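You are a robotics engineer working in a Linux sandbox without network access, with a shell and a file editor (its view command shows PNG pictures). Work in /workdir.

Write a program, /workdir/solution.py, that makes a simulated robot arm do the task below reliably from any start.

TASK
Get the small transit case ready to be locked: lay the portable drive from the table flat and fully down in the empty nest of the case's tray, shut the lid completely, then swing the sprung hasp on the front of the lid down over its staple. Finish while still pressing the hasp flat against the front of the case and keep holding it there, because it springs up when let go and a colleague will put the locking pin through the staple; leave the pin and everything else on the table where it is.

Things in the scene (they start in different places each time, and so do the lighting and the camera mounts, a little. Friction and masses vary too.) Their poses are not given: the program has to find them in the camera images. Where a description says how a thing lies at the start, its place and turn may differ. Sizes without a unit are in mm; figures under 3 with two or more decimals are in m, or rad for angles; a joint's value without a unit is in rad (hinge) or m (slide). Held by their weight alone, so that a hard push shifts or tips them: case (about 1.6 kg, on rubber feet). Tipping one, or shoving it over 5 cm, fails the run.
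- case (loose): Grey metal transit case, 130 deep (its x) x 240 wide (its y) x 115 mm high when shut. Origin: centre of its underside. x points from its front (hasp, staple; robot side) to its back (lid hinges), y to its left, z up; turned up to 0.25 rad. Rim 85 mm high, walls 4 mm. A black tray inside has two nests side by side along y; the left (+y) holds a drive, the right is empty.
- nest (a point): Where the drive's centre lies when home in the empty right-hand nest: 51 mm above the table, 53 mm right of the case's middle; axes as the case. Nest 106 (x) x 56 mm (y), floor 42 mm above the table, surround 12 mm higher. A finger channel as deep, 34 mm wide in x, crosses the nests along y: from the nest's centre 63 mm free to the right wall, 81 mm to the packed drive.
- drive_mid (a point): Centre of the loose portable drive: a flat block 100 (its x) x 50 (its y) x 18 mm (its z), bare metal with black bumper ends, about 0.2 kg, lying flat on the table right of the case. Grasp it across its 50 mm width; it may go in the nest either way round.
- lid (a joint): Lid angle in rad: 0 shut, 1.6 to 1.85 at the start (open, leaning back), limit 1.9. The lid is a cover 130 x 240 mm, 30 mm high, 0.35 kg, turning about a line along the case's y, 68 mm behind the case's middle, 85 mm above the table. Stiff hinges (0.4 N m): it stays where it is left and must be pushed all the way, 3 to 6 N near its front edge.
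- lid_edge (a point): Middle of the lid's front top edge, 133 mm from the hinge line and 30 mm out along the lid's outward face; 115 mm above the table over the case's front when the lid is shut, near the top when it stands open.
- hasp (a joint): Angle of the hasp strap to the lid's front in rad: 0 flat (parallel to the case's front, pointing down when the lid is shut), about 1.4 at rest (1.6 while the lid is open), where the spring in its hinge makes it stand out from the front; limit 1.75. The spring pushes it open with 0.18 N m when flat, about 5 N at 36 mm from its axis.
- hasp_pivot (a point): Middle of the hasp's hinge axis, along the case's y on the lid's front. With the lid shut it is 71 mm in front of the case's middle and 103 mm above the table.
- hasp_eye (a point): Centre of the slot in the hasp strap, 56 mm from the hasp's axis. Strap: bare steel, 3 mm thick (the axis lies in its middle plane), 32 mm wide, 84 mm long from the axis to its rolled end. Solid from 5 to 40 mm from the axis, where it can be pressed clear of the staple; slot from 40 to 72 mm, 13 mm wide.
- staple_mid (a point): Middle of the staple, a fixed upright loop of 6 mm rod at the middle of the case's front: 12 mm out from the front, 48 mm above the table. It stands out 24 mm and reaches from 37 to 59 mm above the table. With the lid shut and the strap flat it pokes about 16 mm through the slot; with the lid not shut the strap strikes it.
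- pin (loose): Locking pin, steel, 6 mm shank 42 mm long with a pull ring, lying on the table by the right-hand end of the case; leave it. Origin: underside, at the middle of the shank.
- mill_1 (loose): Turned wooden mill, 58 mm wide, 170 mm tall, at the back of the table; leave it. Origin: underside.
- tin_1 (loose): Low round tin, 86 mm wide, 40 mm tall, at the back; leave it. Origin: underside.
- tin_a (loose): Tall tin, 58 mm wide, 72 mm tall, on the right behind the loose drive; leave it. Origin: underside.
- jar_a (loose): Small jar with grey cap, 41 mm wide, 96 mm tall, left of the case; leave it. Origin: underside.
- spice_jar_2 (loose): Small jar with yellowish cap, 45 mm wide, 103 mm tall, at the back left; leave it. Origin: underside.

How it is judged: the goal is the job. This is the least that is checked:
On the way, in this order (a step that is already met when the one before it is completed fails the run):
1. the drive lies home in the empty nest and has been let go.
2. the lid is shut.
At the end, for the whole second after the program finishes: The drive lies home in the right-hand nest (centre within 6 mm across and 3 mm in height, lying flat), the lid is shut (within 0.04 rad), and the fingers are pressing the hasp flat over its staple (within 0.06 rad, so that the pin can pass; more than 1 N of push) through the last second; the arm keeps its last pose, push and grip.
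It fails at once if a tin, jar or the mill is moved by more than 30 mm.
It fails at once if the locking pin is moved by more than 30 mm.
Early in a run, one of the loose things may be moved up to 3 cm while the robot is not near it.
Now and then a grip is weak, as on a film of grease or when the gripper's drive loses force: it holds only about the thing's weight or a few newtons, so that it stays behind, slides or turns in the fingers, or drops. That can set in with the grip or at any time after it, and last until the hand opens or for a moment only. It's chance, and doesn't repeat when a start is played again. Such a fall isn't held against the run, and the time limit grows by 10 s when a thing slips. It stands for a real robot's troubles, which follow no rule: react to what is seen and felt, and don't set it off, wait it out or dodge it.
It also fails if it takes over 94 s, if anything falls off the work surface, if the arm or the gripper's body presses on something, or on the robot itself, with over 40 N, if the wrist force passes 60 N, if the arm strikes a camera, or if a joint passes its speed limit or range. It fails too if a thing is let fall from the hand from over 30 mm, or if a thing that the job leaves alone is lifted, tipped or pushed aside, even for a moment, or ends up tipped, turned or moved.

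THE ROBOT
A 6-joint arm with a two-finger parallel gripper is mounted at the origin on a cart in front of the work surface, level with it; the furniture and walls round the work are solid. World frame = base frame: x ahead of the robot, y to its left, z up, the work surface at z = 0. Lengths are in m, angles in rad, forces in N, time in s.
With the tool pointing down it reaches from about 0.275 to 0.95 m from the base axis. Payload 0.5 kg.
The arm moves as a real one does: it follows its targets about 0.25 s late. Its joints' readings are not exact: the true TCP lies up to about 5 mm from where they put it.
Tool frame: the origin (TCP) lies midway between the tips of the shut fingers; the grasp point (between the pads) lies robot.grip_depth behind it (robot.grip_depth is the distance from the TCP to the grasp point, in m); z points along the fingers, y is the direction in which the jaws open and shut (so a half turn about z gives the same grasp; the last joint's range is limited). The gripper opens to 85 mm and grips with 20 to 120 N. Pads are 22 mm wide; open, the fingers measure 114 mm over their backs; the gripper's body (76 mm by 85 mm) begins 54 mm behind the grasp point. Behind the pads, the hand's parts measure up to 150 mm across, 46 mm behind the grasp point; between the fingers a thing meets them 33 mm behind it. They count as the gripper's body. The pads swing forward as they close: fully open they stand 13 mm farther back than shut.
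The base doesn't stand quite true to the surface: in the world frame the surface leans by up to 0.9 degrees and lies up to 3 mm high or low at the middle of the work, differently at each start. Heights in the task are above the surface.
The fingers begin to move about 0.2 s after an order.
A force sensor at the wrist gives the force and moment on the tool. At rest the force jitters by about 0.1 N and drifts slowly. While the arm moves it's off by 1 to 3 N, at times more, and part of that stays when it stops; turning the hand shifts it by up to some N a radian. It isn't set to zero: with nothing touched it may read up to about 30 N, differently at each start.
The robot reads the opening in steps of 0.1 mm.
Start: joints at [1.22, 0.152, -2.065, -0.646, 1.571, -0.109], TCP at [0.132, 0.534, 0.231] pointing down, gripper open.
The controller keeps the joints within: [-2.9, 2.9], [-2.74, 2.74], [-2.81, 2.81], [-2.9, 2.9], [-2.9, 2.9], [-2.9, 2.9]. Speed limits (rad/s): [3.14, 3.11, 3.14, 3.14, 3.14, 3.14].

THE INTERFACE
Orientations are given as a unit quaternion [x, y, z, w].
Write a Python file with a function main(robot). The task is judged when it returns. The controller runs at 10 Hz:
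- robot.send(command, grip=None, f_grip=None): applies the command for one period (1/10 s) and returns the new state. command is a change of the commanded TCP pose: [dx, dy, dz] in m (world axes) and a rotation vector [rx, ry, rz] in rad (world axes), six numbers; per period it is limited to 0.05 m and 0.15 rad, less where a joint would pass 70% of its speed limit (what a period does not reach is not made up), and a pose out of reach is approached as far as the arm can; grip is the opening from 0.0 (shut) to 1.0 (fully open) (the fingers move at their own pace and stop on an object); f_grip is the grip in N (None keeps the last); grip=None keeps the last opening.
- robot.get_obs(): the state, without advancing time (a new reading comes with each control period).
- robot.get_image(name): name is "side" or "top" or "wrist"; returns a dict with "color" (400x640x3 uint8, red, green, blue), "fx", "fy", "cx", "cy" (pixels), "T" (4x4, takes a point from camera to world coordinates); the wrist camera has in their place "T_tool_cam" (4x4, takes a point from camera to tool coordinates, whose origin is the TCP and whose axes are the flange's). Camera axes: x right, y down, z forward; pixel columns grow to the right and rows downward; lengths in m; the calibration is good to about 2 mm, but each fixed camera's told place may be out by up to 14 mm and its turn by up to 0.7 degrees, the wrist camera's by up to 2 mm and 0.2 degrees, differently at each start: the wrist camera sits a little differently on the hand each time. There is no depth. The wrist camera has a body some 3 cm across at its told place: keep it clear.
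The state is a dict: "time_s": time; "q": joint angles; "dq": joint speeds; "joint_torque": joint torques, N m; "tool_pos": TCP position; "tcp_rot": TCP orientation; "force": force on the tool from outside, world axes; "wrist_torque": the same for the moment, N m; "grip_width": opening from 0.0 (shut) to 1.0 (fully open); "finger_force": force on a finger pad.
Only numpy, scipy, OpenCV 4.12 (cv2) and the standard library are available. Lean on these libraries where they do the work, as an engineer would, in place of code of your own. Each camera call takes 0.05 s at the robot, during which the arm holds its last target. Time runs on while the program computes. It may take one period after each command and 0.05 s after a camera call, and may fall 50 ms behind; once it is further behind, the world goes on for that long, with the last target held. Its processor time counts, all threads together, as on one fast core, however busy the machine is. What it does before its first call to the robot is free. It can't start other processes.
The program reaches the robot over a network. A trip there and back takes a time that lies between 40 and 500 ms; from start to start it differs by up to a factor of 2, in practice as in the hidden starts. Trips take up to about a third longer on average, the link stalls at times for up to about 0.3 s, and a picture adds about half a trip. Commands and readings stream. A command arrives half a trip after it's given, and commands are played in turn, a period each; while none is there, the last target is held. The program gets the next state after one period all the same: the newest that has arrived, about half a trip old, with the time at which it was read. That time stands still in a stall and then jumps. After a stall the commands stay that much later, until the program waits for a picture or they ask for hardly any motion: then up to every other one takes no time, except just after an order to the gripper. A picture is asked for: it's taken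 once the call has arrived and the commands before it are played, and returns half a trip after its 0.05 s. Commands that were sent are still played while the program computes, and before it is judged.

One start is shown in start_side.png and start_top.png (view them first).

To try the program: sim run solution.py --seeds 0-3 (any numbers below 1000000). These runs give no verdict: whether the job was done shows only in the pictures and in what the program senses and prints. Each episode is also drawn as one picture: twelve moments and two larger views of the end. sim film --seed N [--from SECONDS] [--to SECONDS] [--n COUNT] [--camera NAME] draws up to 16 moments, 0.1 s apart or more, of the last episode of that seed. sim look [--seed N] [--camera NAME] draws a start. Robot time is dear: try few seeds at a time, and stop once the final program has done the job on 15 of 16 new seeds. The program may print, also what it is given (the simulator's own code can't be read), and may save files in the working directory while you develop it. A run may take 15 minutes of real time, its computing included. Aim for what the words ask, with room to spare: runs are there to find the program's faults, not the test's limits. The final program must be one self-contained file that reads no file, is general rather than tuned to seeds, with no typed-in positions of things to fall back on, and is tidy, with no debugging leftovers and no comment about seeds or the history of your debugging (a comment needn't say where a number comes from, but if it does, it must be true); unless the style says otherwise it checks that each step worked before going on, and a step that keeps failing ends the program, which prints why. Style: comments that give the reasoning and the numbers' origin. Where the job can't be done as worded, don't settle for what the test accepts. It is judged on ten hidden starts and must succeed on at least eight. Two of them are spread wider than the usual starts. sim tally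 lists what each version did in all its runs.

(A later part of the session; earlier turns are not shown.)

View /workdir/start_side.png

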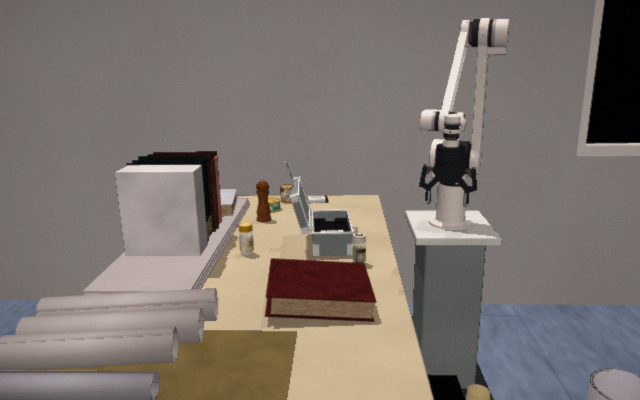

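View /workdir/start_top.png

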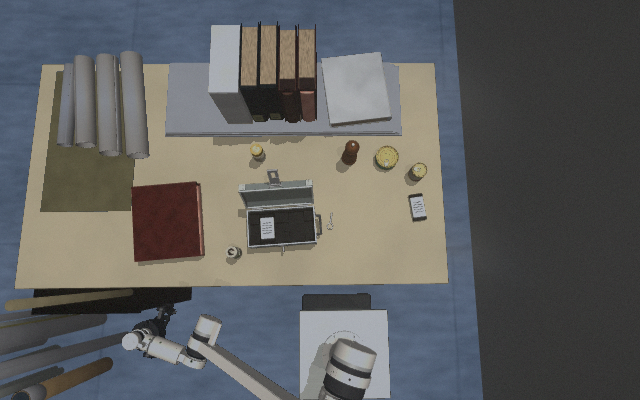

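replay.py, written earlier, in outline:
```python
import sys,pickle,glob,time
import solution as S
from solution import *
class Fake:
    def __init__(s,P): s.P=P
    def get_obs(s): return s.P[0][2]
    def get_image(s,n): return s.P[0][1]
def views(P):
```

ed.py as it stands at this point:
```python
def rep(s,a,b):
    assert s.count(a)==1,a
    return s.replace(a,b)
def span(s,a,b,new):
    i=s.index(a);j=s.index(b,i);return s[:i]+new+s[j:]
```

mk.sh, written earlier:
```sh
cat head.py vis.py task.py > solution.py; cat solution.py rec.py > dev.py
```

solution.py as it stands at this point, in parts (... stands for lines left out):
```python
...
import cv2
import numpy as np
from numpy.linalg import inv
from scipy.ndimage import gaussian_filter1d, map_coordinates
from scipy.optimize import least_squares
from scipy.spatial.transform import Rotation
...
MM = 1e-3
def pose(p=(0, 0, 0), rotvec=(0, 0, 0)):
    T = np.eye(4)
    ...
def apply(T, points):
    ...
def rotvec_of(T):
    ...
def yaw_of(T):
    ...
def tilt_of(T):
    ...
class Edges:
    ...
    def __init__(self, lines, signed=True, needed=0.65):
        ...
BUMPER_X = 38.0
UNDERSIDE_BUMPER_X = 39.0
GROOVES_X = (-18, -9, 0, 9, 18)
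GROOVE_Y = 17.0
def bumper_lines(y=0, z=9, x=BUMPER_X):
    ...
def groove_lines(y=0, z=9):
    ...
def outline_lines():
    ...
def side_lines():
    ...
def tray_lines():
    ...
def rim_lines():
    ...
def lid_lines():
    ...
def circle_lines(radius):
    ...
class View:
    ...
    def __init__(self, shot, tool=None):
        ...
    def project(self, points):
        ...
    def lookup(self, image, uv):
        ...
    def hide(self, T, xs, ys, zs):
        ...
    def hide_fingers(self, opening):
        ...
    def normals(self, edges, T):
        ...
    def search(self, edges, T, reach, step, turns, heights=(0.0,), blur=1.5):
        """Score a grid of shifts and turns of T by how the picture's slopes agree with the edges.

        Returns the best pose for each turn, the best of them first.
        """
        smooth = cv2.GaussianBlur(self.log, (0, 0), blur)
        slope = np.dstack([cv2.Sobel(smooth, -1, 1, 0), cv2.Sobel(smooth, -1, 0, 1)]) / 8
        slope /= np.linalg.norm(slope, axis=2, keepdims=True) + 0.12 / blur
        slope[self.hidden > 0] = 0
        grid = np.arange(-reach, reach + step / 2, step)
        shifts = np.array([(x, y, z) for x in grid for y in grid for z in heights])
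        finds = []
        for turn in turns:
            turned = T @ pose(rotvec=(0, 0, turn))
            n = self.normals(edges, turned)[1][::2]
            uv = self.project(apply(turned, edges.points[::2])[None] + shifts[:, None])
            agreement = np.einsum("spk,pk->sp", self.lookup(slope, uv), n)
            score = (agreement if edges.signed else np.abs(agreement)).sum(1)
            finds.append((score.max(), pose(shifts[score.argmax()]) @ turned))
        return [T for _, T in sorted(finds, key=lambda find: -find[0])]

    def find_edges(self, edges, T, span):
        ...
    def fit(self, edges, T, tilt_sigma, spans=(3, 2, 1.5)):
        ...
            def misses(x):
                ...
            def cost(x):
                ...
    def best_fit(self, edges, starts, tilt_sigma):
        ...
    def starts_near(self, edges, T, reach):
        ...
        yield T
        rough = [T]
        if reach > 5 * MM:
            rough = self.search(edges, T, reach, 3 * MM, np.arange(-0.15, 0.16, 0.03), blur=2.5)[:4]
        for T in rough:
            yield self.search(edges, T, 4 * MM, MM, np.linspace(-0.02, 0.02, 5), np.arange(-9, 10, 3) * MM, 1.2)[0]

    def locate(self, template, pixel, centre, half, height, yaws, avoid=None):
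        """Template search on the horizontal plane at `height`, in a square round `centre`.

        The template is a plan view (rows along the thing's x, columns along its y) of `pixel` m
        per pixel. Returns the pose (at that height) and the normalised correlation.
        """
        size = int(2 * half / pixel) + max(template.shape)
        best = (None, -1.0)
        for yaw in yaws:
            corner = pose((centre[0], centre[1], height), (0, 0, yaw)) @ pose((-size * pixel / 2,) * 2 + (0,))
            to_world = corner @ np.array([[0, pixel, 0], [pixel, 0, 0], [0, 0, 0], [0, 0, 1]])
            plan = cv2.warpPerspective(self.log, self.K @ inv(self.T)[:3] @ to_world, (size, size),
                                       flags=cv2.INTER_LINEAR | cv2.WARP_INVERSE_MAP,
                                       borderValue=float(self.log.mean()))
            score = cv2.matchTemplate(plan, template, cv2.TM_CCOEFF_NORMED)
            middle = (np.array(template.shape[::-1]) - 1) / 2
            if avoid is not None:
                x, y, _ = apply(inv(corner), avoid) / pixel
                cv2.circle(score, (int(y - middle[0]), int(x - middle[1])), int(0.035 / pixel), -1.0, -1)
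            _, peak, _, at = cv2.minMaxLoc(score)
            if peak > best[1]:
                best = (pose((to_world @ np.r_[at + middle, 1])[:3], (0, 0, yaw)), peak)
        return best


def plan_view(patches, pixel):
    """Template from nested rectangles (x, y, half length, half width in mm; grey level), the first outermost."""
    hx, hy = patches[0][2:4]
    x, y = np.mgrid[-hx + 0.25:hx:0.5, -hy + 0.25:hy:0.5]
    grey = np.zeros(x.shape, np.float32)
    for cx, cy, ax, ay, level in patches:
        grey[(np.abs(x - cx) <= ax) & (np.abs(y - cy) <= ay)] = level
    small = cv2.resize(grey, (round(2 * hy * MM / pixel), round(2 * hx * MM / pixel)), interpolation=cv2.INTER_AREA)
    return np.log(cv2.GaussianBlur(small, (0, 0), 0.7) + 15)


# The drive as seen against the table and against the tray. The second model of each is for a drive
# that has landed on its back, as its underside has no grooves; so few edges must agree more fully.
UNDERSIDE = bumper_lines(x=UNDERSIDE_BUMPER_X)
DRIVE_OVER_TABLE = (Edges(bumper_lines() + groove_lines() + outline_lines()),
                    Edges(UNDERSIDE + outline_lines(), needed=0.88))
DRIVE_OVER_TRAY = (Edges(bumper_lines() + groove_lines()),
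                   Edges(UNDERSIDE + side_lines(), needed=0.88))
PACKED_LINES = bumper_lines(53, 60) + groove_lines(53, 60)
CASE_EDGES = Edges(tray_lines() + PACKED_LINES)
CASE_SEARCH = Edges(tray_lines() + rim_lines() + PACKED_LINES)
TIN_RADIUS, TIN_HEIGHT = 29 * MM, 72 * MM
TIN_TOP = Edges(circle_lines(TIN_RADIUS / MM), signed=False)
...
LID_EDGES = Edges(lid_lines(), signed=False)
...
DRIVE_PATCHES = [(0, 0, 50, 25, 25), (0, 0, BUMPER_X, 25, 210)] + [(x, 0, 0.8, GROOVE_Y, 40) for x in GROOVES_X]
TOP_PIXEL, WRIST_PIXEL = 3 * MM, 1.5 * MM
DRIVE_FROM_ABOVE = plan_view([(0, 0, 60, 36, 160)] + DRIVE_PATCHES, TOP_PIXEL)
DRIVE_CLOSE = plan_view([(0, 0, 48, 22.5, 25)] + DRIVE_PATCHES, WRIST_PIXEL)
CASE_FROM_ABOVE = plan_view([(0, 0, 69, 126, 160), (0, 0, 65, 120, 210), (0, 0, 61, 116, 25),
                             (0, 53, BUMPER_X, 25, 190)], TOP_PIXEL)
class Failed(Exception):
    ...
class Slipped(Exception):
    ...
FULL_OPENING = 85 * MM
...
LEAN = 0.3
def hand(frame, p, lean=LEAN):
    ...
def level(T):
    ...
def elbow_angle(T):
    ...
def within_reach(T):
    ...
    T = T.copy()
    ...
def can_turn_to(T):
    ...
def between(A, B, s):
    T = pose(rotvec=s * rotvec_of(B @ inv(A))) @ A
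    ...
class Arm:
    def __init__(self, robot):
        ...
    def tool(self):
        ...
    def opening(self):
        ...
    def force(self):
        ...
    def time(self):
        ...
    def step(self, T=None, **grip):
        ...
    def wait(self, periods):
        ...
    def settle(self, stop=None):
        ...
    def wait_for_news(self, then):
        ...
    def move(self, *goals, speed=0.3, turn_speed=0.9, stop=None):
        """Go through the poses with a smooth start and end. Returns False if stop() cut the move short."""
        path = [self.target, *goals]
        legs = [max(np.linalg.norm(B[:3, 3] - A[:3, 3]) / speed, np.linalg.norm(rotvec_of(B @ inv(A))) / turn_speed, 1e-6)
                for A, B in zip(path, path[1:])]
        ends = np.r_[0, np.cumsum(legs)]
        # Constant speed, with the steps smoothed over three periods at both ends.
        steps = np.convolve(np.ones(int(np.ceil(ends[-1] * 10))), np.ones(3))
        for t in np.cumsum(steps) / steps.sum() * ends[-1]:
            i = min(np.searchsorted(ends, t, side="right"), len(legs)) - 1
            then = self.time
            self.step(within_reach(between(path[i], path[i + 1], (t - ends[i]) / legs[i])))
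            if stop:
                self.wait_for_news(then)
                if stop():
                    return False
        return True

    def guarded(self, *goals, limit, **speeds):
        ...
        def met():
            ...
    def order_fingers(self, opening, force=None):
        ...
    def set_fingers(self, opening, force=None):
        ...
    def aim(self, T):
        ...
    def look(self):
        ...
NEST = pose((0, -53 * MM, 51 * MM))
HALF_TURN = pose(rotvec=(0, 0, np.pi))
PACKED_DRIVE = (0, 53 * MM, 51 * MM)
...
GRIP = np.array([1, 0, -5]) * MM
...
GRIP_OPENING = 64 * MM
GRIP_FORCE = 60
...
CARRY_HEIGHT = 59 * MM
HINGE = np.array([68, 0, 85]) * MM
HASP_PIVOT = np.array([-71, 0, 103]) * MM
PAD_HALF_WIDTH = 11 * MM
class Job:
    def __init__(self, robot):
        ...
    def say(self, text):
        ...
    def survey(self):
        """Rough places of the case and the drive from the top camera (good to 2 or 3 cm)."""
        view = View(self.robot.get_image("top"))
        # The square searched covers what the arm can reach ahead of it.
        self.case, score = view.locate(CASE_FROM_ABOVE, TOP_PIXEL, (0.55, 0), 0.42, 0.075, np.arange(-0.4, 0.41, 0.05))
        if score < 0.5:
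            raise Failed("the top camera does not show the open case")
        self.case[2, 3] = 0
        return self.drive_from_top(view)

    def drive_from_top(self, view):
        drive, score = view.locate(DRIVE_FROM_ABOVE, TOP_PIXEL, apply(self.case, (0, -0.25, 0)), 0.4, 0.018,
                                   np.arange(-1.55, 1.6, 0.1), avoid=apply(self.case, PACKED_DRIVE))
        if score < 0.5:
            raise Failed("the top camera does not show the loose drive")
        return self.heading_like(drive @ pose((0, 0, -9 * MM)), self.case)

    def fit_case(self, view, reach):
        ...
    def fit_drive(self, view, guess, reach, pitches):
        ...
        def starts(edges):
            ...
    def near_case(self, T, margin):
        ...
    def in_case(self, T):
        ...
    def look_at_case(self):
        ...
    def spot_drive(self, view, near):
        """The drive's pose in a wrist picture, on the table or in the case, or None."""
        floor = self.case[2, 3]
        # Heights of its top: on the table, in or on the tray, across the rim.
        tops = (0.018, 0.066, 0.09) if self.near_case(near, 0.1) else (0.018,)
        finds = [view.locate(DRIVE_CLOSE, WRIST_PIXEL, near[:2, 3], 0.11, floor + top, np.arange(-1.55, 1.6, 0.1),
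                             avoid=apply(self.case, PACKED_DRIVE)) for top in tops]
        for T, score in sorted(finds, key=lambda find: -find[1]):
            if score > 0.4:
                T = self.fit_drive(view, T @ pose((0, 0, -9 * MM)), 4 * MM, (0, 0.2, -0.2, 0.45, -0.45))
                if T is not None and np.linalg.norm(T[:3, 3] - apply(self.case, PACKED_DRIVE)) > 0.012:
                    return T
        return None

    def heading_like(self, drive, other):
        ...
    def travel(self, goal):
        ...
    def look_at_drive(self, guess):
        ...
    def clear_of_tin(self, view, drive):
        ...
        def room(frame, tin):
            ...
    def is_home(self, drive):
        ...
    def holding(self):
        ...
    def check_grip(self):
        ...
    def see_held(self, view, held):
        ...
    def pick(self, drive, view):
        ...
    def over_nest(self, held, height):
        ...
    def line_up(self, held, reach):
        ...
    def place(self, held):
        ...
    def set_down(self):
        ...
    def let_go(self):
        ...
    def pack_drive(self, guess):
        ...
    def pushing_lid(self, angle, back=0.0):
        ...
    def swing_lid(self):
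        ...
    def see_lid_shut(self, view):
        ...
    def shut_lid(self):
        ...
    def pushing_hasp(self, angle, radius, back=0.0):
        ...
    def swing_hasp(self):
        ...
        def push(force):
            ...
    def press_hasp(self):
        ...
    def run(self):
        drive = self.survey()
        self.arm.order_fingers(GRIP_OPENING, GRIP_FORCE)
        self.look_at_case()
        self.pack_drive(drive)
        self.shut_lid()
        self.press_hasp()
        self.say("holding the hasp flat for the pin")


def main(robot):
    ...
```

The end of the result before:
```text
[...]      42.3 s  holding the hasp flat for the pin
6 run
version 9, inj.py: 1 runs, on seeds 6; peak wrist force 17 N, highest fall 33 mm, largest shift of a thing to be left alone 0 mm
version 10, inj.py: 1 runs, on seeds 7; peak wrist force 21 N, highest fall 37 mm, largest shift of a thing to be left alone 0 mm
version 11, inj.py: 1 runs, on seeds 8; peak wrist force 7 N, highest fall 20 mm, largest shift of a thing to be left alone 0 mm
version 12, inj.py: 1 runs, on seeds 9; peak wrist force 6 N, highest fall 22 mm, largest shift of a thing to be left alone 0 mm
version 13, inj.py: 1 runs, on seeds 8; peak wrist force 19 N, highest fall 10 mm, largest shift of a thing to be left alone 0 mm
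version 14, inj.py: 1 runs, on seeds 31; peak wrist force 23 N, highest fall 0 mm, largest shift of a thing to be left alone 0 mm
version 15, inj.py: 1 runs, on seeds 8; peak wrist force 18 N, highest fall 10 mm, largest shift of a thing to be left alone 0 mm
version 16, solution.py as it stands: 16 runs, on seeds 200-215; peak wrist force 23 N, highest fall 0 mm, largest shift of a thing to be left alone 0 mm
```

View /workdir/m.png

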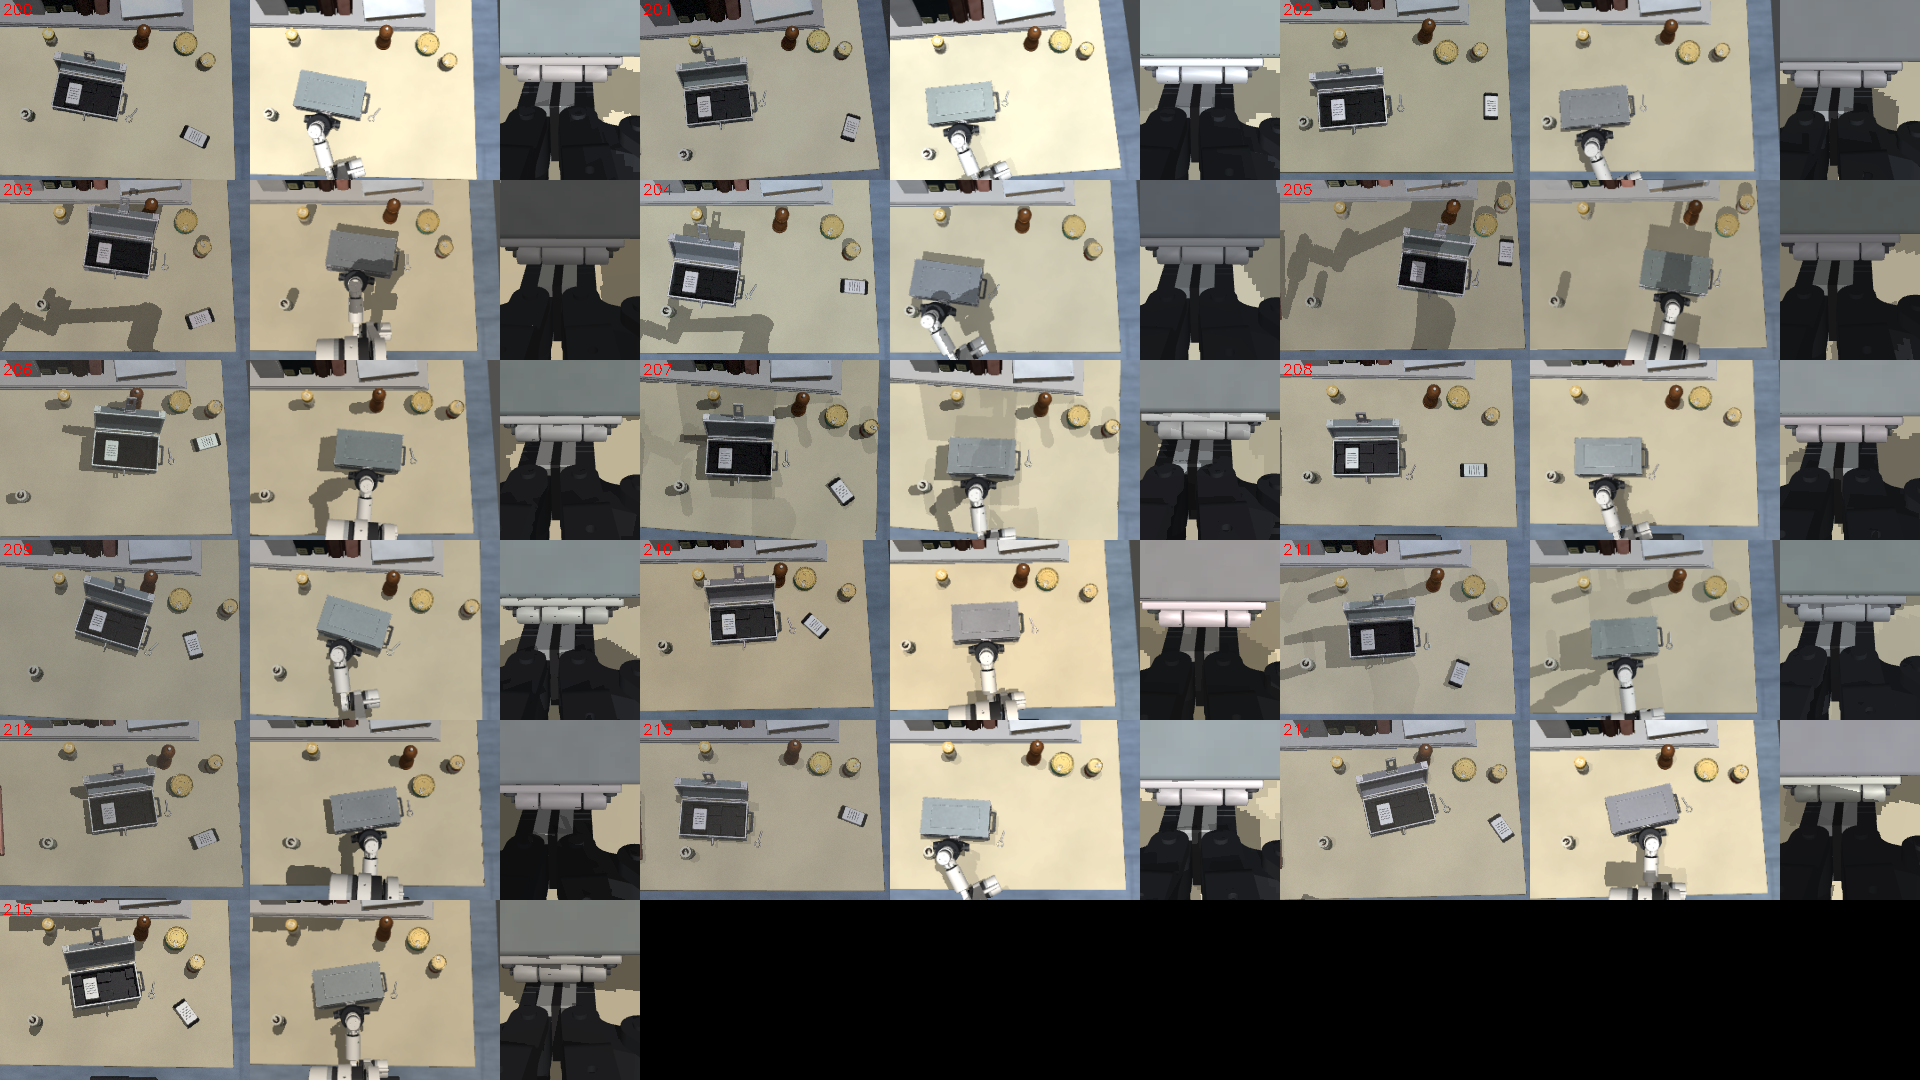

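```bash
cd /workdir; sim film --seed 214 --from 5.5 --to 10.5 --n 4 --camera wrist; sim tally; grep -n -i "seed\|debug\|open(" solution.py
```

View /workdir/pics/part_3_214.png

```text
picture: /workdir/pics/part_3_214.png
versions 1-4: 7 runs
version 5, dev.py: 4 runs, on seeds 3,11-12,23; peak wrist force 21 N, highest fall 0 mm, largest shift of a thing to be left alone 0 mm
version 6, p2s.py: 2 runs, on seeds 30,89; peak wrist force 1 N, highest fall 0 mm, largest shift of a thing to be left alone 0 mm
version 7, dev.py: 2 runs, on seeds 30,89; peak wrist force 18 N, highest fall 63 mm, largest shift of a thing to be left alone 0 mm
version 8, inj.py: 1 runs, on seeds 5; peak wrist force 21 N, highest fall 11 mm, largest shift of a thing to be left alone 0 mm
version 9, inj.py: 1 runs, on seeds 6; peak wrist force 17 N, highest fall 33 mm, largest shift of a thing to be left alone 0 mm
version 10, inj.py: 1 runs, on seeds 7; peak wrist force 21 N, highest fall 37 mm, largest shift of a thing to be left alone 0 mm
version 11, inj.py: 1 runs, on seeds 8; peak wrist force 7 N, highest fall 20 mm, largest shift of a thing to be left alone 0 mm
version 12, inj.py: 1 runs, on seeds 9; peak wrist force 6 N, highest fall 22 mm, largest shift of a thing to be left alone 0 mm
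version 13, inj.py: 1 runs, on seeds 8; peak wrist force 19 N, highest fall 10 mm, largest shift of a thing to be left alone 0 mm
version 14, inj.py: 1 runs, on seeds 31; peak wrist force 23 N, highest fall 0 mm, largest shift of a thing to be left alone 0 mm
version 15, inj.py: 1 runs, on seeds 8; peak wrist force 18 N, highest fall 10 mm, largest shift of a thing to be left alone 0 mm
version 16, solution.py as it stands: 16 runs, on seeds 200-215; peak wrist force 23 N, highest fall 0 mm, largest shift of a thing to be left alone 0 mm
```

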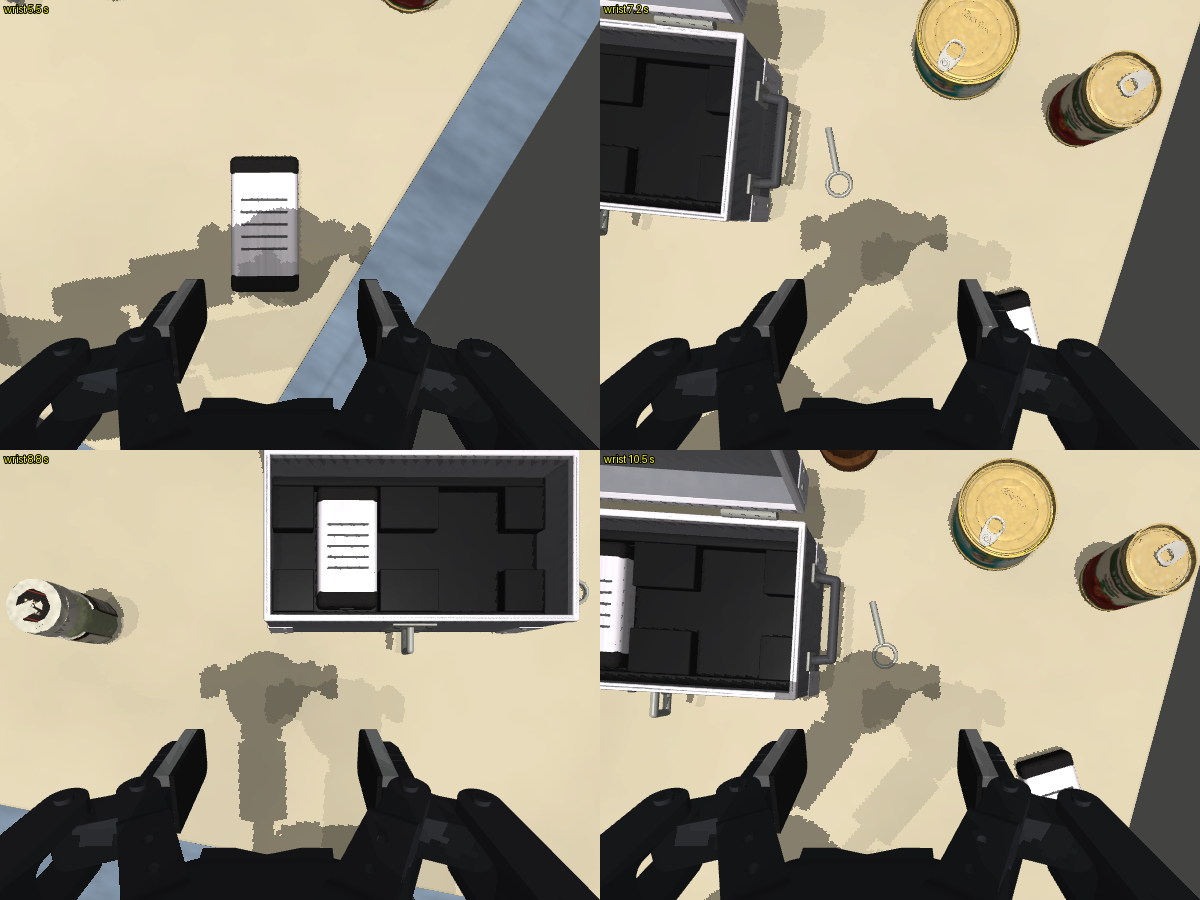

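```bash
cd /workdir; cat > t9.py <<'E'
from replay import *
L,P=pickle.load(open('d/r35127.pkl','rb'));c=dict(P[2][1])
f=cv2.resize(cv2.imread('pics/part_3_214.png')[:450,:600],None,fx=400/450,fy=400/450,interpolation=cv2.INTER_AREA)
f=cv2.copyMakeBorder(f,0,0,53,640-53-f.shape[1],cv2.BORDER_REPLICATE);c['color']=f[:,:,::-1].copy()
J=Job(Fake(P));J.case=pose((.6,.4,0))
for yaw in (.55,.6,.65):
 for dz in (-.006,0,.006):
  g=pose((.5,-.25,.009+dz),(0,0,yaw));v=View(c,hand(g,(-.035,0,.11)));v.hide_fingers(.064)
  T,s=v.locate(DRIVE_CLOSE,WRIST_PIXEL,g[:2,3],.11,.018,np.arange(-1.55,1.6,.1));Q.clear()
  d=J.spot_drive(v,g);print(round(s,2),v.project(T[:3,3]),round(yaw_of(T)-yaw,2),d is not None and v.project(d[:3,3]),Q)
E
python3 t9.py
```

```text
0.93 [280.9 308.5] -0.1 False [0.29, 0.25, 0.25, 0.3, 0.3, 0.2, 0.14, 0.23, 0.28, 0.0, 0.0, 0.65, 0.65, 0.65, 0.65, 0.63, 0.53, 0.52, 0.4, 0.43, 0.0, 0.0]
0.94 [279.7 307.6] -0.1 False [0.28, 0.27, 0.28, 0.29, 0.29, 0.18, 0.24, 0.21, 0.2, 0.0, 0.0, 0.67, 0.65, 0.67, 0.65, 0.63, 0.57, 0.5, 0.35, 0.37, 0.0, 0.0]
0.94 [280.3 308.9] -0.1 False [0.27, 0.26, 0.27, 0.28, 0.3, 0.15, 0.24, 0.24, 0.21, 0.0, 0.0, 0.67, 0.63, 0.65, 0.65, 0.65, 0.5, 0.5, 0.41, 0.43, 0.0, 0.0]
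0.93 [284.7 307.8] -0.05 False [0.28, 0.25, 0.28, 0.3, 0.3, 0.18, 0.14, 0.26, 0.26, 0.23, 0.0, 0.65, 0.65, 0.63, 0.65, 0.63, 0.52, 0.52, 0.43, 0.46, 0.43, 0.43]
0.94 [277.7 308.4] -0.15 False [0.27, 0.25, 0.29, 0.29, 0.29, 0.15, 0.17, 0.24, 0.23, 0.0, 0.0, 0.67, 0.65, 0.65, 0.63, 0.62, 0.33, 0.36, 0.41, 0.33, 0.0, 0.0]
0.93 [282.3 308.2] -0.05 False [0.27, 0.29, 0.29, 0.27, 0.28, 0.22, 0.24, 0.21, 0.26, 0.0, 0.0, 0.65, 0.65, 0.65, 0.63, 0.62, 0.5, 0.5, 0.41, 0.45, 0.0, 0.0]
0.93 [280.9 308.5] -0.1 False [0.29, 0.27, 0.28, 0.29, 0.3, 0.15, 0.15, 0.23, 0.2, 0.0, 0.0, 0.65, 0.63, 0.65, 0.65, 0.62, 0.49, 0.53, 0.39, 0.41, 0.0, 0.0]
0.94 [279.7 307.6] -0.1 False [0.28, 0.27, 0.28, 0.29, 0.3, 0.17, 0.24, 0.21, 0.26, 0.0, 0.0, 0.67, 0.65, 0.65, 0.65, 0.65, 0.5, 0.6, 0.43, 0.43, 0.0, 0.0]
0.94 [280.3 308.9] -0.1 False [0.27, 0.29, 0.28, 0.28, 0.3, 0.24, 0.16, 0.22, 0.25, 0.0, 0.0, 0.67, 0.65, 0.65, 0.63, 0.63, 0.5, 0.5, 0.41, 0.47, 0.0, 0.0]
```

```bash
cd /workdir; python3 - <<'E'
from ed import *
s=open('vis.py').read()
s=span(s,'    def locate(','def plan_view(','''    def locate(self, template, pixel, centre, half, height, yaws, avoid=None):
        """Template search on the horizontal plane at `height`, in a square round `centre`.

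        The template is a plan view (rows along the thing's x, columns along its y) of `pixel` m
        per pixel. Returns (pose at that height, normalised correlation) for the best places at
        least 3 cm apart, the best first.
        """
        size = int(2 * half / pixel) + max(template.shape)
        middle = (np.array(template.shape[::-1]) - 1) / 2
        # The black hand would pass for a drive's black end, so it is painted over in a middle grey.
        blank = float(self.log[self.hidden == 0].mean())
        image = np.where(self.hidden > 0, np.float32(blank), self.log)
        peaks = []
        for yaw in yaws:
            corner = pose((centre[0], centre[1], height), (0, 0, yaw)) @ pose((-size * pixel / 2,) * 2 + (0,))
            to_world = corner @ np.array([[0, pixel, 0], [pixel, 0, 0], [0, 0, 0], [0, 0, 1]])
            plan = cv2.warpPerspective(image, self.K @ inv(self.T)[:3] @ to_world, (size, size),
                                       flags=cv2.INTER_LINEAR | cv2.WARP_INVERSE_MAP, borderValue=blank)
            score = cv2.matchTemplate(plan, template, cv2.TM_CCOEFF_NORMED)
            if avoid is not None:
                x, y, _ = apply(inv(corner), avoid) / pixel
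                cv2.circle(score, (int(y - middle[0]), int(x - middle[1])), int(0.035 / pixel), -1.0, -1)
            for _ in range(3):
                _, peak, _, at = cv2.minMaxLoc(score)
                peaks.append((pose((to_world @ np.r_[at + middle, 1])[:3], (0, 0, yaw)), peak))
                cv2.circle(score, at, int(0.03 / pixel), -1.0, -1)
        finds = []
        for T, peak in sorted(peaks, key=lambda find: -find[1]):
            if all(np.linalg.norm((T - other)[:3, 3]) > 0.03 for other, _ in finds):
                finds.append((T, peak))
        return finds[:3]


''')
open('vis.py','w').write(s)
s=open('task.py').read()
s=rep(s,"0.42, 0.075, np.arange(-0.4, 0.41, 0.05))","0.42, 0.075,\n                                       np.arange(-0.4, 0.41, 0.05))[0]")
s=rep(s,"avoid=apply(self.case, PACKED_DRIVE))\n        if score","avoid=apply(self.case, PACKED_DRIVE))[0]\n        if score")
s=span(s,"        finds = [view.locate","            if score > 0.4",'''        finds = []
        for top in tops:
            finds += view.locate(DRIVE_CLOSE, WRIST_PIXEL, near[:2, 3], 0.11, floor + top, np.arange(-1.55, 1.6, 0.1),
                                 avoid=apply(self.case, PACKED_DRIVE))
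        # A shadow on the drive can leave it second best, so the edge fit decides among the likeliest.
        for T, score in sorted(finds, key=lambda find: -find[1])[:5]:
''')
s=rep(s,'''        # Constant speed,''','''        # Constant speed,''')
s=rep(s,'''        legs = [max(np.linalg.norm(B[:3, 3] - A[:3, 3]) / speed, np.linalg.norm(rotvec_of(B @ inv(A))) / turn_speed, 1e-6)
''','''        legs = [max(np.linalg.norm((B - A)[:3, 3]) / speed, np.linalg.norm(rotvec_of(B @ inv(A))) / turn_speed, 1e-6)
''')
open('task.py','w').write(s)
E
sh mk.sh; awk 'length>120{print NR": "length}' solution.py; sed -i 's/np.arange(-1.55,1.6,.1));Q/np.arange(-1.55,1.6,.1))[0];Q/' t9.py; python3 t9.py | cut -c1-110
cat > t10.py <<'E'
from replay import *
for f in sorted(glob.glob('d/r*.pkl')):
    L,P=pickle.load(open(f,'rb'));J=Job(Fake(P));J.say=lambda t:0;g=J.survey();V=list(views(P));J.fit_case(V[0][0],.06);out=[]
    for v,o in V[1:]:
        if o['grip_width']>.7:
            near=J.case@NEST if J.near_case(v.T,.02) else v.tool@pose((.035,0,0));Q.clear();t=time.time()
            d=J.spot_drive(v,near);out.append('None' if d is None else f'{(inv(J.case)@d)[:3,3]*1e3}');out.append('q%.2f %.1fs |'%(max(Q),time.time()-t))
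    print(f[3:8],*out)
E
python3 t10.py
```

```text
0.89 [281.1 306.6] -0.1 [288.3 198.9] [0.27, 0.29, 0.3, 0.29, 0.29, 0.17, 0.17, 0.2, 0.24, 0.0, 0.23, 0.67, 0.
0.93 [279.7 307.6] -0.1 [288.3 198.9] [0.28, 0.27, 0.28, 0.29, 0.29, 0.18, 0.24, 0.21, 0.2, 0.0, 0.0, 0.67, 0.
0.93 [278.4 308.7] -0.1 [288.3 198.9] [0.28, 0.26, 0.26, 0.28, 0.26, 0.17, 0.18, 0.25, 0.25, 0.0, 0.0, 0.67, 0
0.89 [277.2 307.1] -0.15 [288.3 198.9] [0.27, 0.28, 0.27, 0.26, 0.28, 0.17, 0.17, 0.25, 0.26, 0.0, 0.0, 0.63, 
0.93 [283.5 307.1] -0.05 [288.3 198.9] [0.28, 0.25, 0.27, 0.29, 0.27, 0.24, 0.24, 0.25, 0.2, 0.0, 0.0, 0.65, 0
0.93 [282.3 308.2] -0.05 [288.3 198.9] [0.27, 0.29, 0.29, 0.27, 0.28, 0.22, 0.24, 0.21, 0.26, 0.0, 0.0, 0.65, 
0.89 [281.1 306.6] -0.1 [288.3 198.9] [0.27, 0.29, 0.26, 0.3, 0.29, 0.14, 0.14, 0.24, 0.25, 0.0, 0.0, 0.67, 0.
0.93 [279.7 307.6] -0.1 [288.3 198.9] [0.28, 0.27, 0.28, 0.29, 0.3, 0.17, 0.24, 0.21, 0.26, 0.0, 0.0, 0.67, 0.
0.93 [278.4 308.7] -0.1 [288.3 198.9] [0.28, 0.29, 0.26, 0.29, 0.29, 0.17, 0.14, 0.21, 0.24, 0.0, 0.0, 0.67, 0
17366 [ 102.1 -374.1    7.5] q0.99 0.0s | [  30.0 -331.6    7.7] q1.00 0.0s | [  0.2 -51.0  51.9] q1.00 0.1s |
20336 [  11.0 -250.0    7.0] q0.98 0.0s | [ -0.8 -54.6  51.0] q1.00 0.1s |
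2345. [ -49.0 -340.9    7.5] q1.00 0.0s | [ -1.8 -54.1  51.8] q0.99 0.1s |
28002 [ -70.3 -341.8   10.6] q0.99 0.0s | [  2.2 -51.8  52.1] q1.00 0.1s |
35127 [-219.3 -359.5    6.1] q0.99 0.0s | [  1.6 -52.9  51.1] q0.98 0.1s |
40489 [ 233.3 -538.8   14.0] q1.00 0.0s | [ -0.2 -52.4  52.8] q1.00 0.1s |
52672 [  23.5 -361.5    7.9] q0.99 0.0s | [  0.1 -52.0  52.1] q1.00 0.1s |
54572 [  -1.4 -370.1   11.3] q0.98 0.0s | None q0.60 1.0s | None q0.53 1.0s | None q0.55 1.0s |
56399 [  75.9 -440.2   12.2] q0.98 0.0s | [  73.6 -440.7   12.0] q0.98 0.0s | [  1.7 -52.8  52.2] q1.00 0.1s |
63407 [  90.6 -374.8   12.4] q1.00 0.0s | [  92.9 -372.8   12.3] q1.00 0.0s | [  0.3 -52.4  53.6] q1.00 0.1s |
67210 [-152.9 -232.5    7.8] q0.98 0.0s | [  0.9 -53.2  51.8] q0.99 0.1s |
78030 [ -54.5 -313.7   10.3] q1.00 0.0s | [  1.1 -52.4  52.5] q1.00 0.1s |
9484. [  77.2 -416.2    7.7] q0.99 0.0s | [ -2.0 -51.4  57.4] q1.00 0.1s | [  0.1 -51.4  51.9] q1.00 0.1s |
```

```bash
cd /workdir; sim run solution.py --seeds 300-307 > a.log; grep -v "printed\|drawn\|holding the\|lid stopped\|set down" a.log | cut -c1-125
```

```text
seed 300: ran (44.8 s, 0.53 s of it while the program computed)
  peaks (forces smoothed over 0.04 s; joint_speed as a share of its limit): {'wrist_N': 23.84, 'joint_speed': 0.34}
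     11.2 s  drive in hand: [ 0.1 -0.  -0.4] mm, turn [ 0.003 -0.021 -0.   ] rad
     14.7 s  drive in hand: [ 0.   0.1 -0.8] mm, turn [ 0.008 -0.013 -0.   ] rad
     16.7 s  drive in hand: [ 0.   0.1 -0.8] mm, turn [ 0.01  -0.012  0.   ] rad
     22.1 s  drive from home: [0.1 1.4 0.8] mm, tilt 0.003 rad
     34.8 s  lid's front seen -1.1 mm above shut; case shifted -0.3, -0.6 mm, 0.001 rad
     43.4 s  hasp stopped -1.0 mm short of where expected, pushed with 13.4 N against the spring's 5.8 N
seed 301: ran (44.49 s, 1.05 s of it while the program computed)
  peaks (forces smoothed over 0.04 s; joint_speed as a share of its limit): {'wrist_N': 19.62, 'joint_speed': 0.34}
     11.4 s  drive in hand: [-0.3  1.4 -0.5] mm, turn [ 0.021 -0.017  0.004] rad
     15.5 s  drive in hand: [-0.5  1.4 -1.1] mm, turn [ 0.018 -0.003  0.004] rad
     17.6 s  drive in hand: [-0.5  1.4 -1.1] mm, turn [ 0.017 -0.004  0.005] rad
     22.9 s  drive from home: [ 1.3  0.1 -0.1] mm, tilt 0.009 rad
     35.0 s  lid's front seen -0.5 mm above shut; case shifted 1.8, 0.1 mm, 0.007 rad
     43.1 s  hasp stopped 0.9 mm short of where expected, pushed with 13.1 N against the spring's 5.5 N
seed 302: ran (52.58 s, 1.14 s of it while the program computed)
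  peaks (forces smoothed over 0.04 s; joint_speed as a share of its limit): {'wrist_N': 19.99, 'joint_speed': 0.29}
     10.6 s  trying again: the drive is not in the fingers
     18.7 s  drive in hand: [ 0.1  0.7 -0.5] mm, turn [-0.003 -0.022  0.001] rad
     22.2 s  drive in hand: [ 0.1  0.8 -0.6] mm, turn [ 0.003 -0.019 -0.001] rad
     24.0 s  drive in hand: [ 0.   0.8 -0.7] mm, turn [ 0.002 -0.018  0.001] rad
     29.4 s  drive from home: [1.  0.3 0.6] mm, tilt 0.009 rad
     42.4 s  lid's front seen -1.8 mm above shut; case shifted -2.1, -0.3 mm, -0.019 rad
     51.2 s  hasp stopped -2.0 mm short of where expected, pushed with 13.8 N against the spring's 6.3 N
seed 303: ran (43.53 s, 1.01 s of it while the program computed)
  peaks (forces smoothed over 0.04 s; joint_speed as a share of its limit): {'wrist_N': 19.47, 'joint_speed': 0.48}
     11.1 s  drive in hand: [-0.2  0.  -1. ] mm, turn [ 0.014 -0.006  0.001] rad
     14.5 s  drive in hand: [-0.4 -0.  -1.3] mm, turn [0.008 0.002 0.001] rad
     16.6 s  drive in hand: [-0.4 -0.  -1.2] mm, turn [0.008 0.002 0.001] rad
     22.1 s  drive from home: [0.2 1.5 1.3] mm, tilt 0.014 rad
     34.3 s  lid's front seen -0.2 mm above shut; case shifted 0.5, -0.1 mm, 0.001 rad
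     42.2 s  hasp stopped 1.6 mm short of where expected, pushed with 12.1 N against the spring's 6.0 N
seed 304: ran (44.89 s, 1.29 s of it while the program computed)
  peaks (forces smoothed over 0.04 s; joint_speed as a share of its limit): {'wrist_N': 21.4, 'joint_speed': 0.5}
     11.7 s  drive in hand: [ 0.2  2.  -0.6] mm, turn [ 0.008 -0.033  0.001] rad
     15.4 s  drive in hand: [ 0.1  2.  -0.5] mm, turn [ 0.005 -0.033  0.002] rad
     17.6 s  drive in hand: [ 0.2  2.  -0.5] mm, turn [ 0.014 -0.038  0.001] rad
     23.3 s  drive from home: [0.5 0.5 0.6] mm, tilt 0.016 rad
     35.8 s  lid's front seen -0.8 mm above shut; case shifted 0.5, -0.5 mm, -0.000 rad
     43.5 s  hasp stopped 1.9 mm short of where expected, pushed with 12.8 N against the spring's 5.7 N
seed 305: ran (48.42 s, 1.27 s of it while the program computed)
  peaks (forces smoothed over 0.04 s; joint_speed as a share of its limit): {'wrist_N': 16.57, 'joint_speed': 0.29}
     12.7 s  drive in hand: [ 0.8  0.4 -1.1] mm, turn [ 0.005  0.002 -0.002] rad
     17.1 s  drive in hand: [ 0.8  0.4 -1.4] mm, turn [ 0.009  0.01  -0.   ] rad
     19.5 s  drive in hand: [ 0.8  0.4 -1.5] mm, turn [ 0.01   0.012 -0.001] rad
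     25.4 s  drive from home: [0.8 0.2 0.1] mm, tilt 0.014 rad
     38.2 s  lid's front seen -1.1 mm above shut; case shifted 0.1, -0.8 mm, 0.002 rad
     46.9 s  hasp stopped -0.3 mm short of where expected, pushed with 9.7 N against the spring's 5.8 N
seed 306: ran (45.15 s, 0.73 s of it while the program computed)
  peaks (forces smoothed over 0.04 s; joint_speed as a share of its limit): {'wrist_N': 19.27, 'joint_speed': 0.28}
     12.2 s  drive in hand: [ 0.4  0.2 -0.9] mm, turn [-0.004  0.008 -0.   ] rad
     15.9 s  drive in hand: [ 0.3  0.2 -1. ] mm, turn [-0.004  0.01  -0.002] rad
     17.9 s  drive in hand: [ 0.3  0.2 -1. ] mm, turn [-0.006  0.01  -0.001] rad
     23.6 s  drive from home: [0.7 0.4 0.4] mm, tilt 0.010 rad
     35.7 s  lid's front seen -0.9 mm above shut; case shifted 0.5, -0.6 mm, -0.001 rad
     43.8 s  hasp stopped -0.1 mm short of where expected, pushed with 12.9 N against the spring's 5.7 N
seed 307: ran (46.04 s, 0.93 s of it while the program computed)
  peaks (forces smoothed over 0.04 s; joint_speed as a share of its limit): {'wrist_N': 21.5, 'joint_speed': 0.3}
     12.1 s  drive in hand: [ 0.5 -1.2 -1.2] mm, turn [-0.014  0.006  0.004] rad
     16.4 s  drive in hand: [ 0.3 -1.2 -1.6] mm, turn [-0.016  0.023  0.005] rad
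     18.7 s  drive in hand: [ 0.3 -1.1 -1.7] mm, turn [-0.014  0.025  0.004] rad
     24.6 s  drive from home: [0.8 0.  0.7] mm, tilt 0.003 rad
     37.1 s  lid's front seen -0.8 mm above shut; case shifted 0.5, -0.5 mm, 0.000 rad
     44.6 s  hasp stopped 1.5 mm short of where expected, pushed with 14.1 N against the spring's 5.6 N
8 run
```

```bash
cd /workdir; sim run solution.py --seeds 308-315 > b.log; grep -v "printed\|drawn\|holding the\|lid stopped\|set down" b.log | cut -c1-125; cat a.log b.log | grep -c "holding the hasp"; sim tally | tail -1
python3 - <<'E'
import cv2,glob,numpy as np
R=[]
for s in range(300,316):
    F=cv2.imread(sorted(glob.glob(f'pics/film_*_{s}.png'))[-1]);b=F[775:1005,810:1110];w=cv2.resize(F[885:1065,220:360],(179,230))
    b=b.copy();cv2.putText(b,str(s),(2,14),0,.5,(0,0,255));R.append(np.hstack([b,w]))
cv2.imwrite('m.png',np.vstack([np.hstack(R[i:i+4]) for i in range(0,16,4)]))
E
```

View /workdir/m.png

```text
seed 308: ran (43.8 s, 1.12 s of it while the program computed)
  peaks (forces smoothed over 0.04 s; joint_speed as a share of its limit): {'wrist_N': 17.22, 'joint_speed': 0.28}
     10.9 s  drive in hand: [-0.3  2.3 -0.7] mm, turn [ 0.005 -0.026  0.006] rad
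     14.4 s  drive in hand: [-0.4  2.3 -0.9] mm, turn [ 0.007 -0.016  0.006] rad
     16.6 s  drive in hand: [-0.4  2.3 -0.9] mm, turn [ 0.01  -0.014  0.005] rad
     22.3 s  drive from home: [ 1.1 -0.1  0.2] mm, tilt 0.021 rad
     34.8 s  lid's front seen -1.6 mm above shut; case shifted -2.4, -0.3 mm, -0.017 rad
     42.4 s  hasp stopped 1.1 mm short of where expected, pushed with 9.8 N against the spring's 6.4 N
seed 309: ran (45.6 s, 1.86 s of it while the program computed)
  peaks (forces smoothed over 0.04 s; joint_speed as a share of its limit): {'wrist_N': 21.94, 'joint_speed': 0.52}
     11.7 s  drive in hand: [ 0.1  1.5 -0.4] mm, turn [ 0.008 -0.033  0.002] rad
     15.3 s  drive in hand: [-0.1  1.5 -0.7] mm, turn [ 0.002 -0.022  0.006] rad
     17.7 s  drive in hand: [-0.1  1.5 -0.8] mm, turn [ 0.004 -0.015  0.005] rad
     23.4 s  drive from home: [ 1.   0.4 -0.2] mm, tilt 0.003 rad
     36.3 s  lid's front seen -1.2 mm above shut; case shifted -0.1, -1.4 mm, -0.004 rad
     44.2 s  hasp stopped 1.1 mm short of where expected, pushed with 14.1 N against the spring's 5.9 N
seed 310: ran (44.07 s, 1.03 s of it while the program computed)
  peaks (forces smoothed over 0.04 s; joint_speed as a share of its limit): {'wrist_N': 18.11, 'joint_speed': 0.48}
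     11.6 s  drive in hand: [-0.5  1.5 -0.9] mm, turn [ 0.018 -0.003  0.003] rad
     15.5 s  drive in hand: [-0.6  1.6 -1.1] mm, turn [0.026 0.005 0.002] rad
     17.8 s  drive in hand: [-0.5  1.5 -1. ] mm, turn [0.02  0.004 0.003] rad
     23.0 s  drive from home: [0.6 1.  2.1] mm, tilt 0.018 rad
     34.8 s  lid's front seen -0.1 mm above shut; case shifted 0.3, 0.8 mm, -0.002 rad
     42.7 s  hasp stopped 0.9 mm short of where expected, pushed with 10.2 N against the spring's 5.8 N
seed 311: ran (43.64 s, 0.97 s of it while the program computed)
  peaks (forces smoothed over 0.04 s; joint_speed as a share of its limit): {'wrist_N': 19.45, 'joint_speed': 0.29}
     10.9 s  drive in hand: [ 0.4  0.9 -0.5] mm, turn [ 0.005 -0.023 -0.   ] rad
     14.9 s  drive in hand: [ 0.3  0.9 -0.7] mm, turn [ 0.    -0.019  0.001] rad
     17.0 s  drive in hand: [ 0.2  1.  -1. ] mm, turn [ 0.007 -0.011 -0.   ] rad
     22.3 s  drive from home: [0.3 0.  1.7] mm, tilt 0.011 rad
     34.1 s  lid's front seen -2.0 mm above shut; case shifted -0.2, -0.2 mm, 0.001 rad
     42.2 s  hasp stopped 0.8 mm short of where expected, pushed with 12.6 N against the spring's 5.3 N
seed 312: ran (46.23 s, 1.26 s of it while the program computed)
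  peaks (forces smoothed over 0.04 s; joint_speed as a share of its limit): {'wrist_N': 19.64, 'joint_speed': 0.42}
     12.4 s  drive in hand: [-0.2 -0.3 -1.4] mm, turn [ 0.008 -0.005 -0.004] rad
     16.2 s  drive in hand: [-1.  -0.4 -6.2] mm, turn [ 0.002  0.018 -0.001] rad
     18.5 s  drive in hand: [-1.  -0.5 -6.4] mm, turn [-0.007  0.024  0.002] rad
     24.1 s  drive from home: [1.  1.4 1.6] mm, tilt 0.008 rad
     36.6 s  lid's front seen -0.3 mm above shut; case shifted 0.2, 0.3 mm, 0.001 rad
     44.5 s  hasp stopped 0.2 mm short of where expected, pushed with 11.9 N against the spring's 6.0 N
seed 313: ran (44.06 s, 0.53 s of it while the program computed)
  peaks (forces smoothed over 0.04 s; joint_speed as a share of its limit): {'wrist_N': 18.98, 'joint_speed': 0.39}
     11.5 s  drive in hand: [-0.3  1.1 -0.6] mm, turn [ 0.004 -0.021  0.002] rad
     14.9 s  drive in hand: [-0.4  1.1 -0.9] mm, turn [ 0.003 -0.016  0.003] rad
     16.9 s  drive in hand: [-0.4  1.1 -0.9] mm, turn [-0.005 -0.015  0.005] rad
     22.4 s  drive from home: [0.8 0.2 0.9] mm, tilt 0.009 rad
     35.1 s  lid's front seen -1.5 mm above shut; case shifted -0.4, 0.1 mm, 0.000 rad
     42.7 s  hasp stopped 0.5 mm short of where expected, pushed with 10.9 N against the spring's 7.0 N
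seed 314: ran (45.82 s, 1.04 s of it while the program computed)
  peaks (forces smoothed over 0.04 s; joint_speed as a share of its limit): {'wrist_N': 22.23, 'joint_speed': 0.29}
     12.2 s  drive in hand: [ 0.4  1.5 -0.6] mm, turn [ 0.003 -0.007  0.001] rad
     15.6 s  drive in hand: [ 0.3  1.6 -0.8] mm, turn [ 0.004 -0.003 -0.   ] rad
     17.6 s  drive in hand: [ 0.3  1.6 -0.8] mm, turn [ 0.006 -0.004  0.001] rad
     23.2 s  drive from home: [0.8 0.9 0.8] mm, tilt 0.019 rad
     36.3 s  lid's front seen -1.5 mm above shut; case shifted -0.3, -0.3 mm, 0.001 rad
     44.4 s  hasp stopped -0.0 mm short of where expected, pushed with 14.5 N against the spring's 6.5 N
seed 315: ran (44.25 s, 0.53 s of it while the program computed)
  peaks (forces smoothed over 0.04 s; joint_speed as a share of its limit): {'wrist_N': 22.6, 'joint_speed': 0.31}
     11.1 s  drive in hand: [ 0.7  0.5 -0.7] mm, turn [ 0.004 -0.     0.   ] rad
     14.6 s  drive in hand: [ 0.6  0.5 -1.1] mm, turn [0.    0.009 0.001] rad
     16.6 s  drive in hand: [ 0.6  0.5 -1.1] mm, turn [-0.001  0.007  0.002] rad
     22.1 s  drive from home: [ 0.7  1.5 -0.2] mm, tilt 0.009 rad
     34.7 s  lid's front seen -1.1 mm above shut; case shifted 0.3, -0.5 mm, 0.002 rad
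     42.8 s  hasp stopped -0.5 mm short of where expected, pushed with 14.1 N against the spring's 6.2 N
8 run
16
version 17, solution.py as it stands: 16 runs, on seeds 300-315; peak wrist force 24 N, highest fall 0 mm, largest shift of a thing to be left alone 0 mm
```

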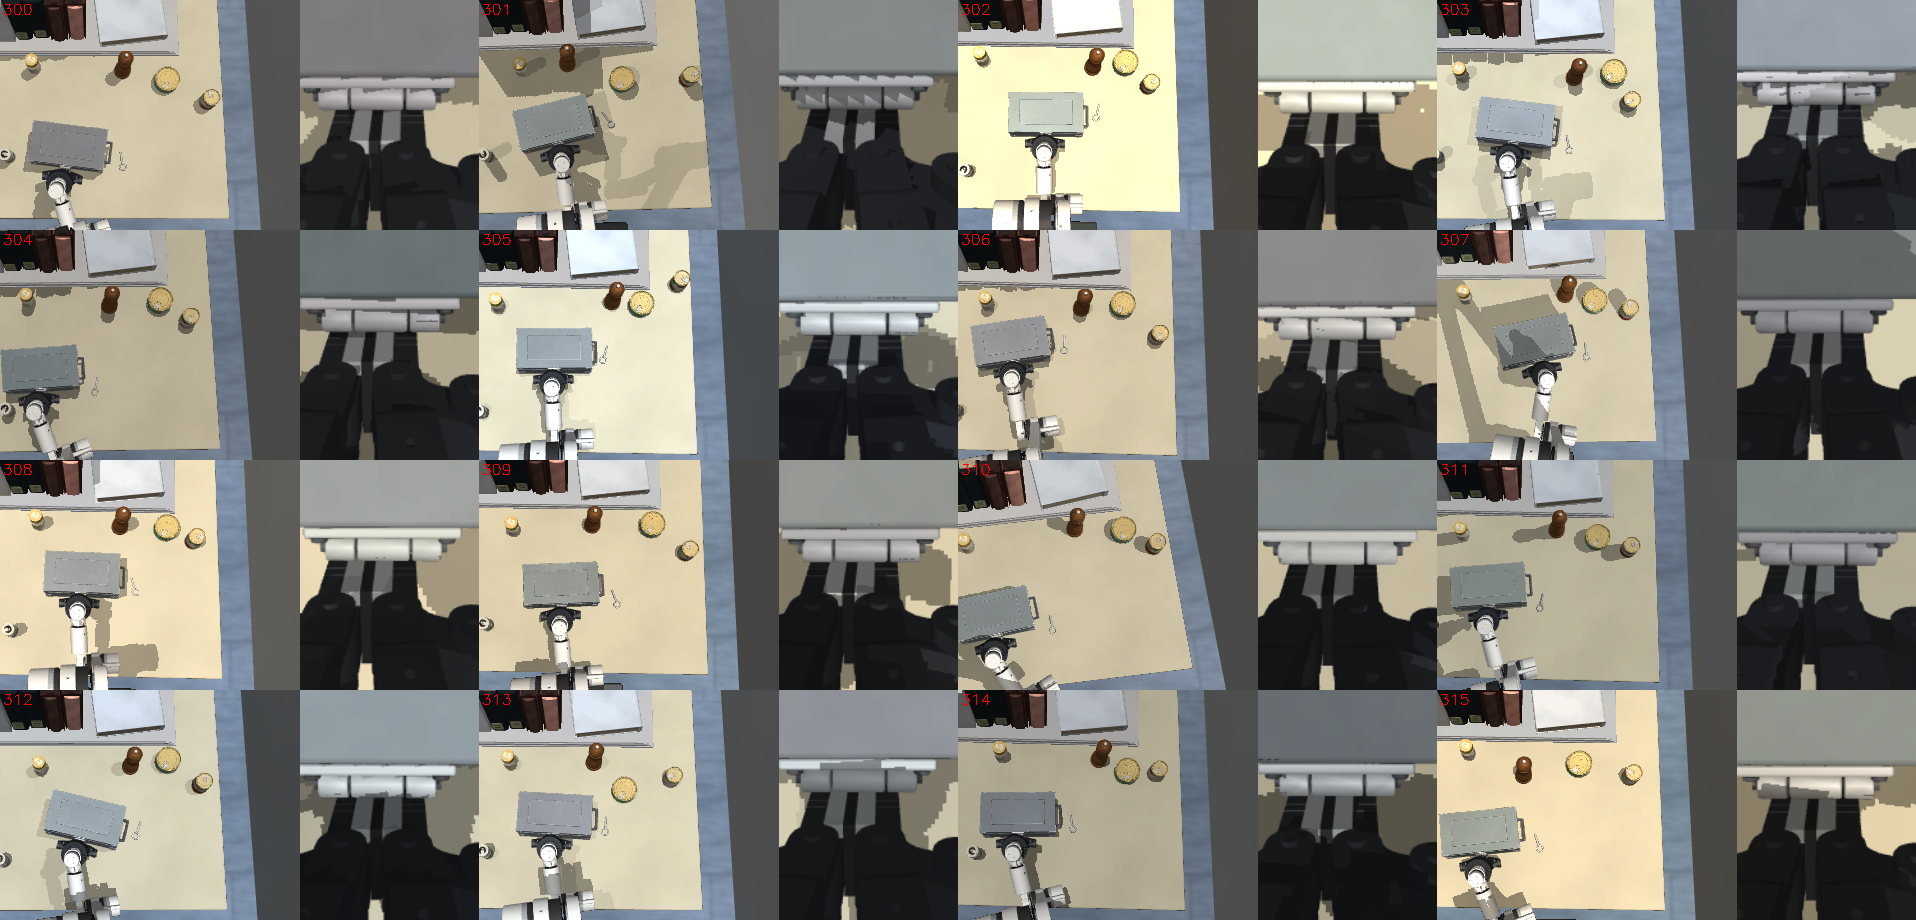

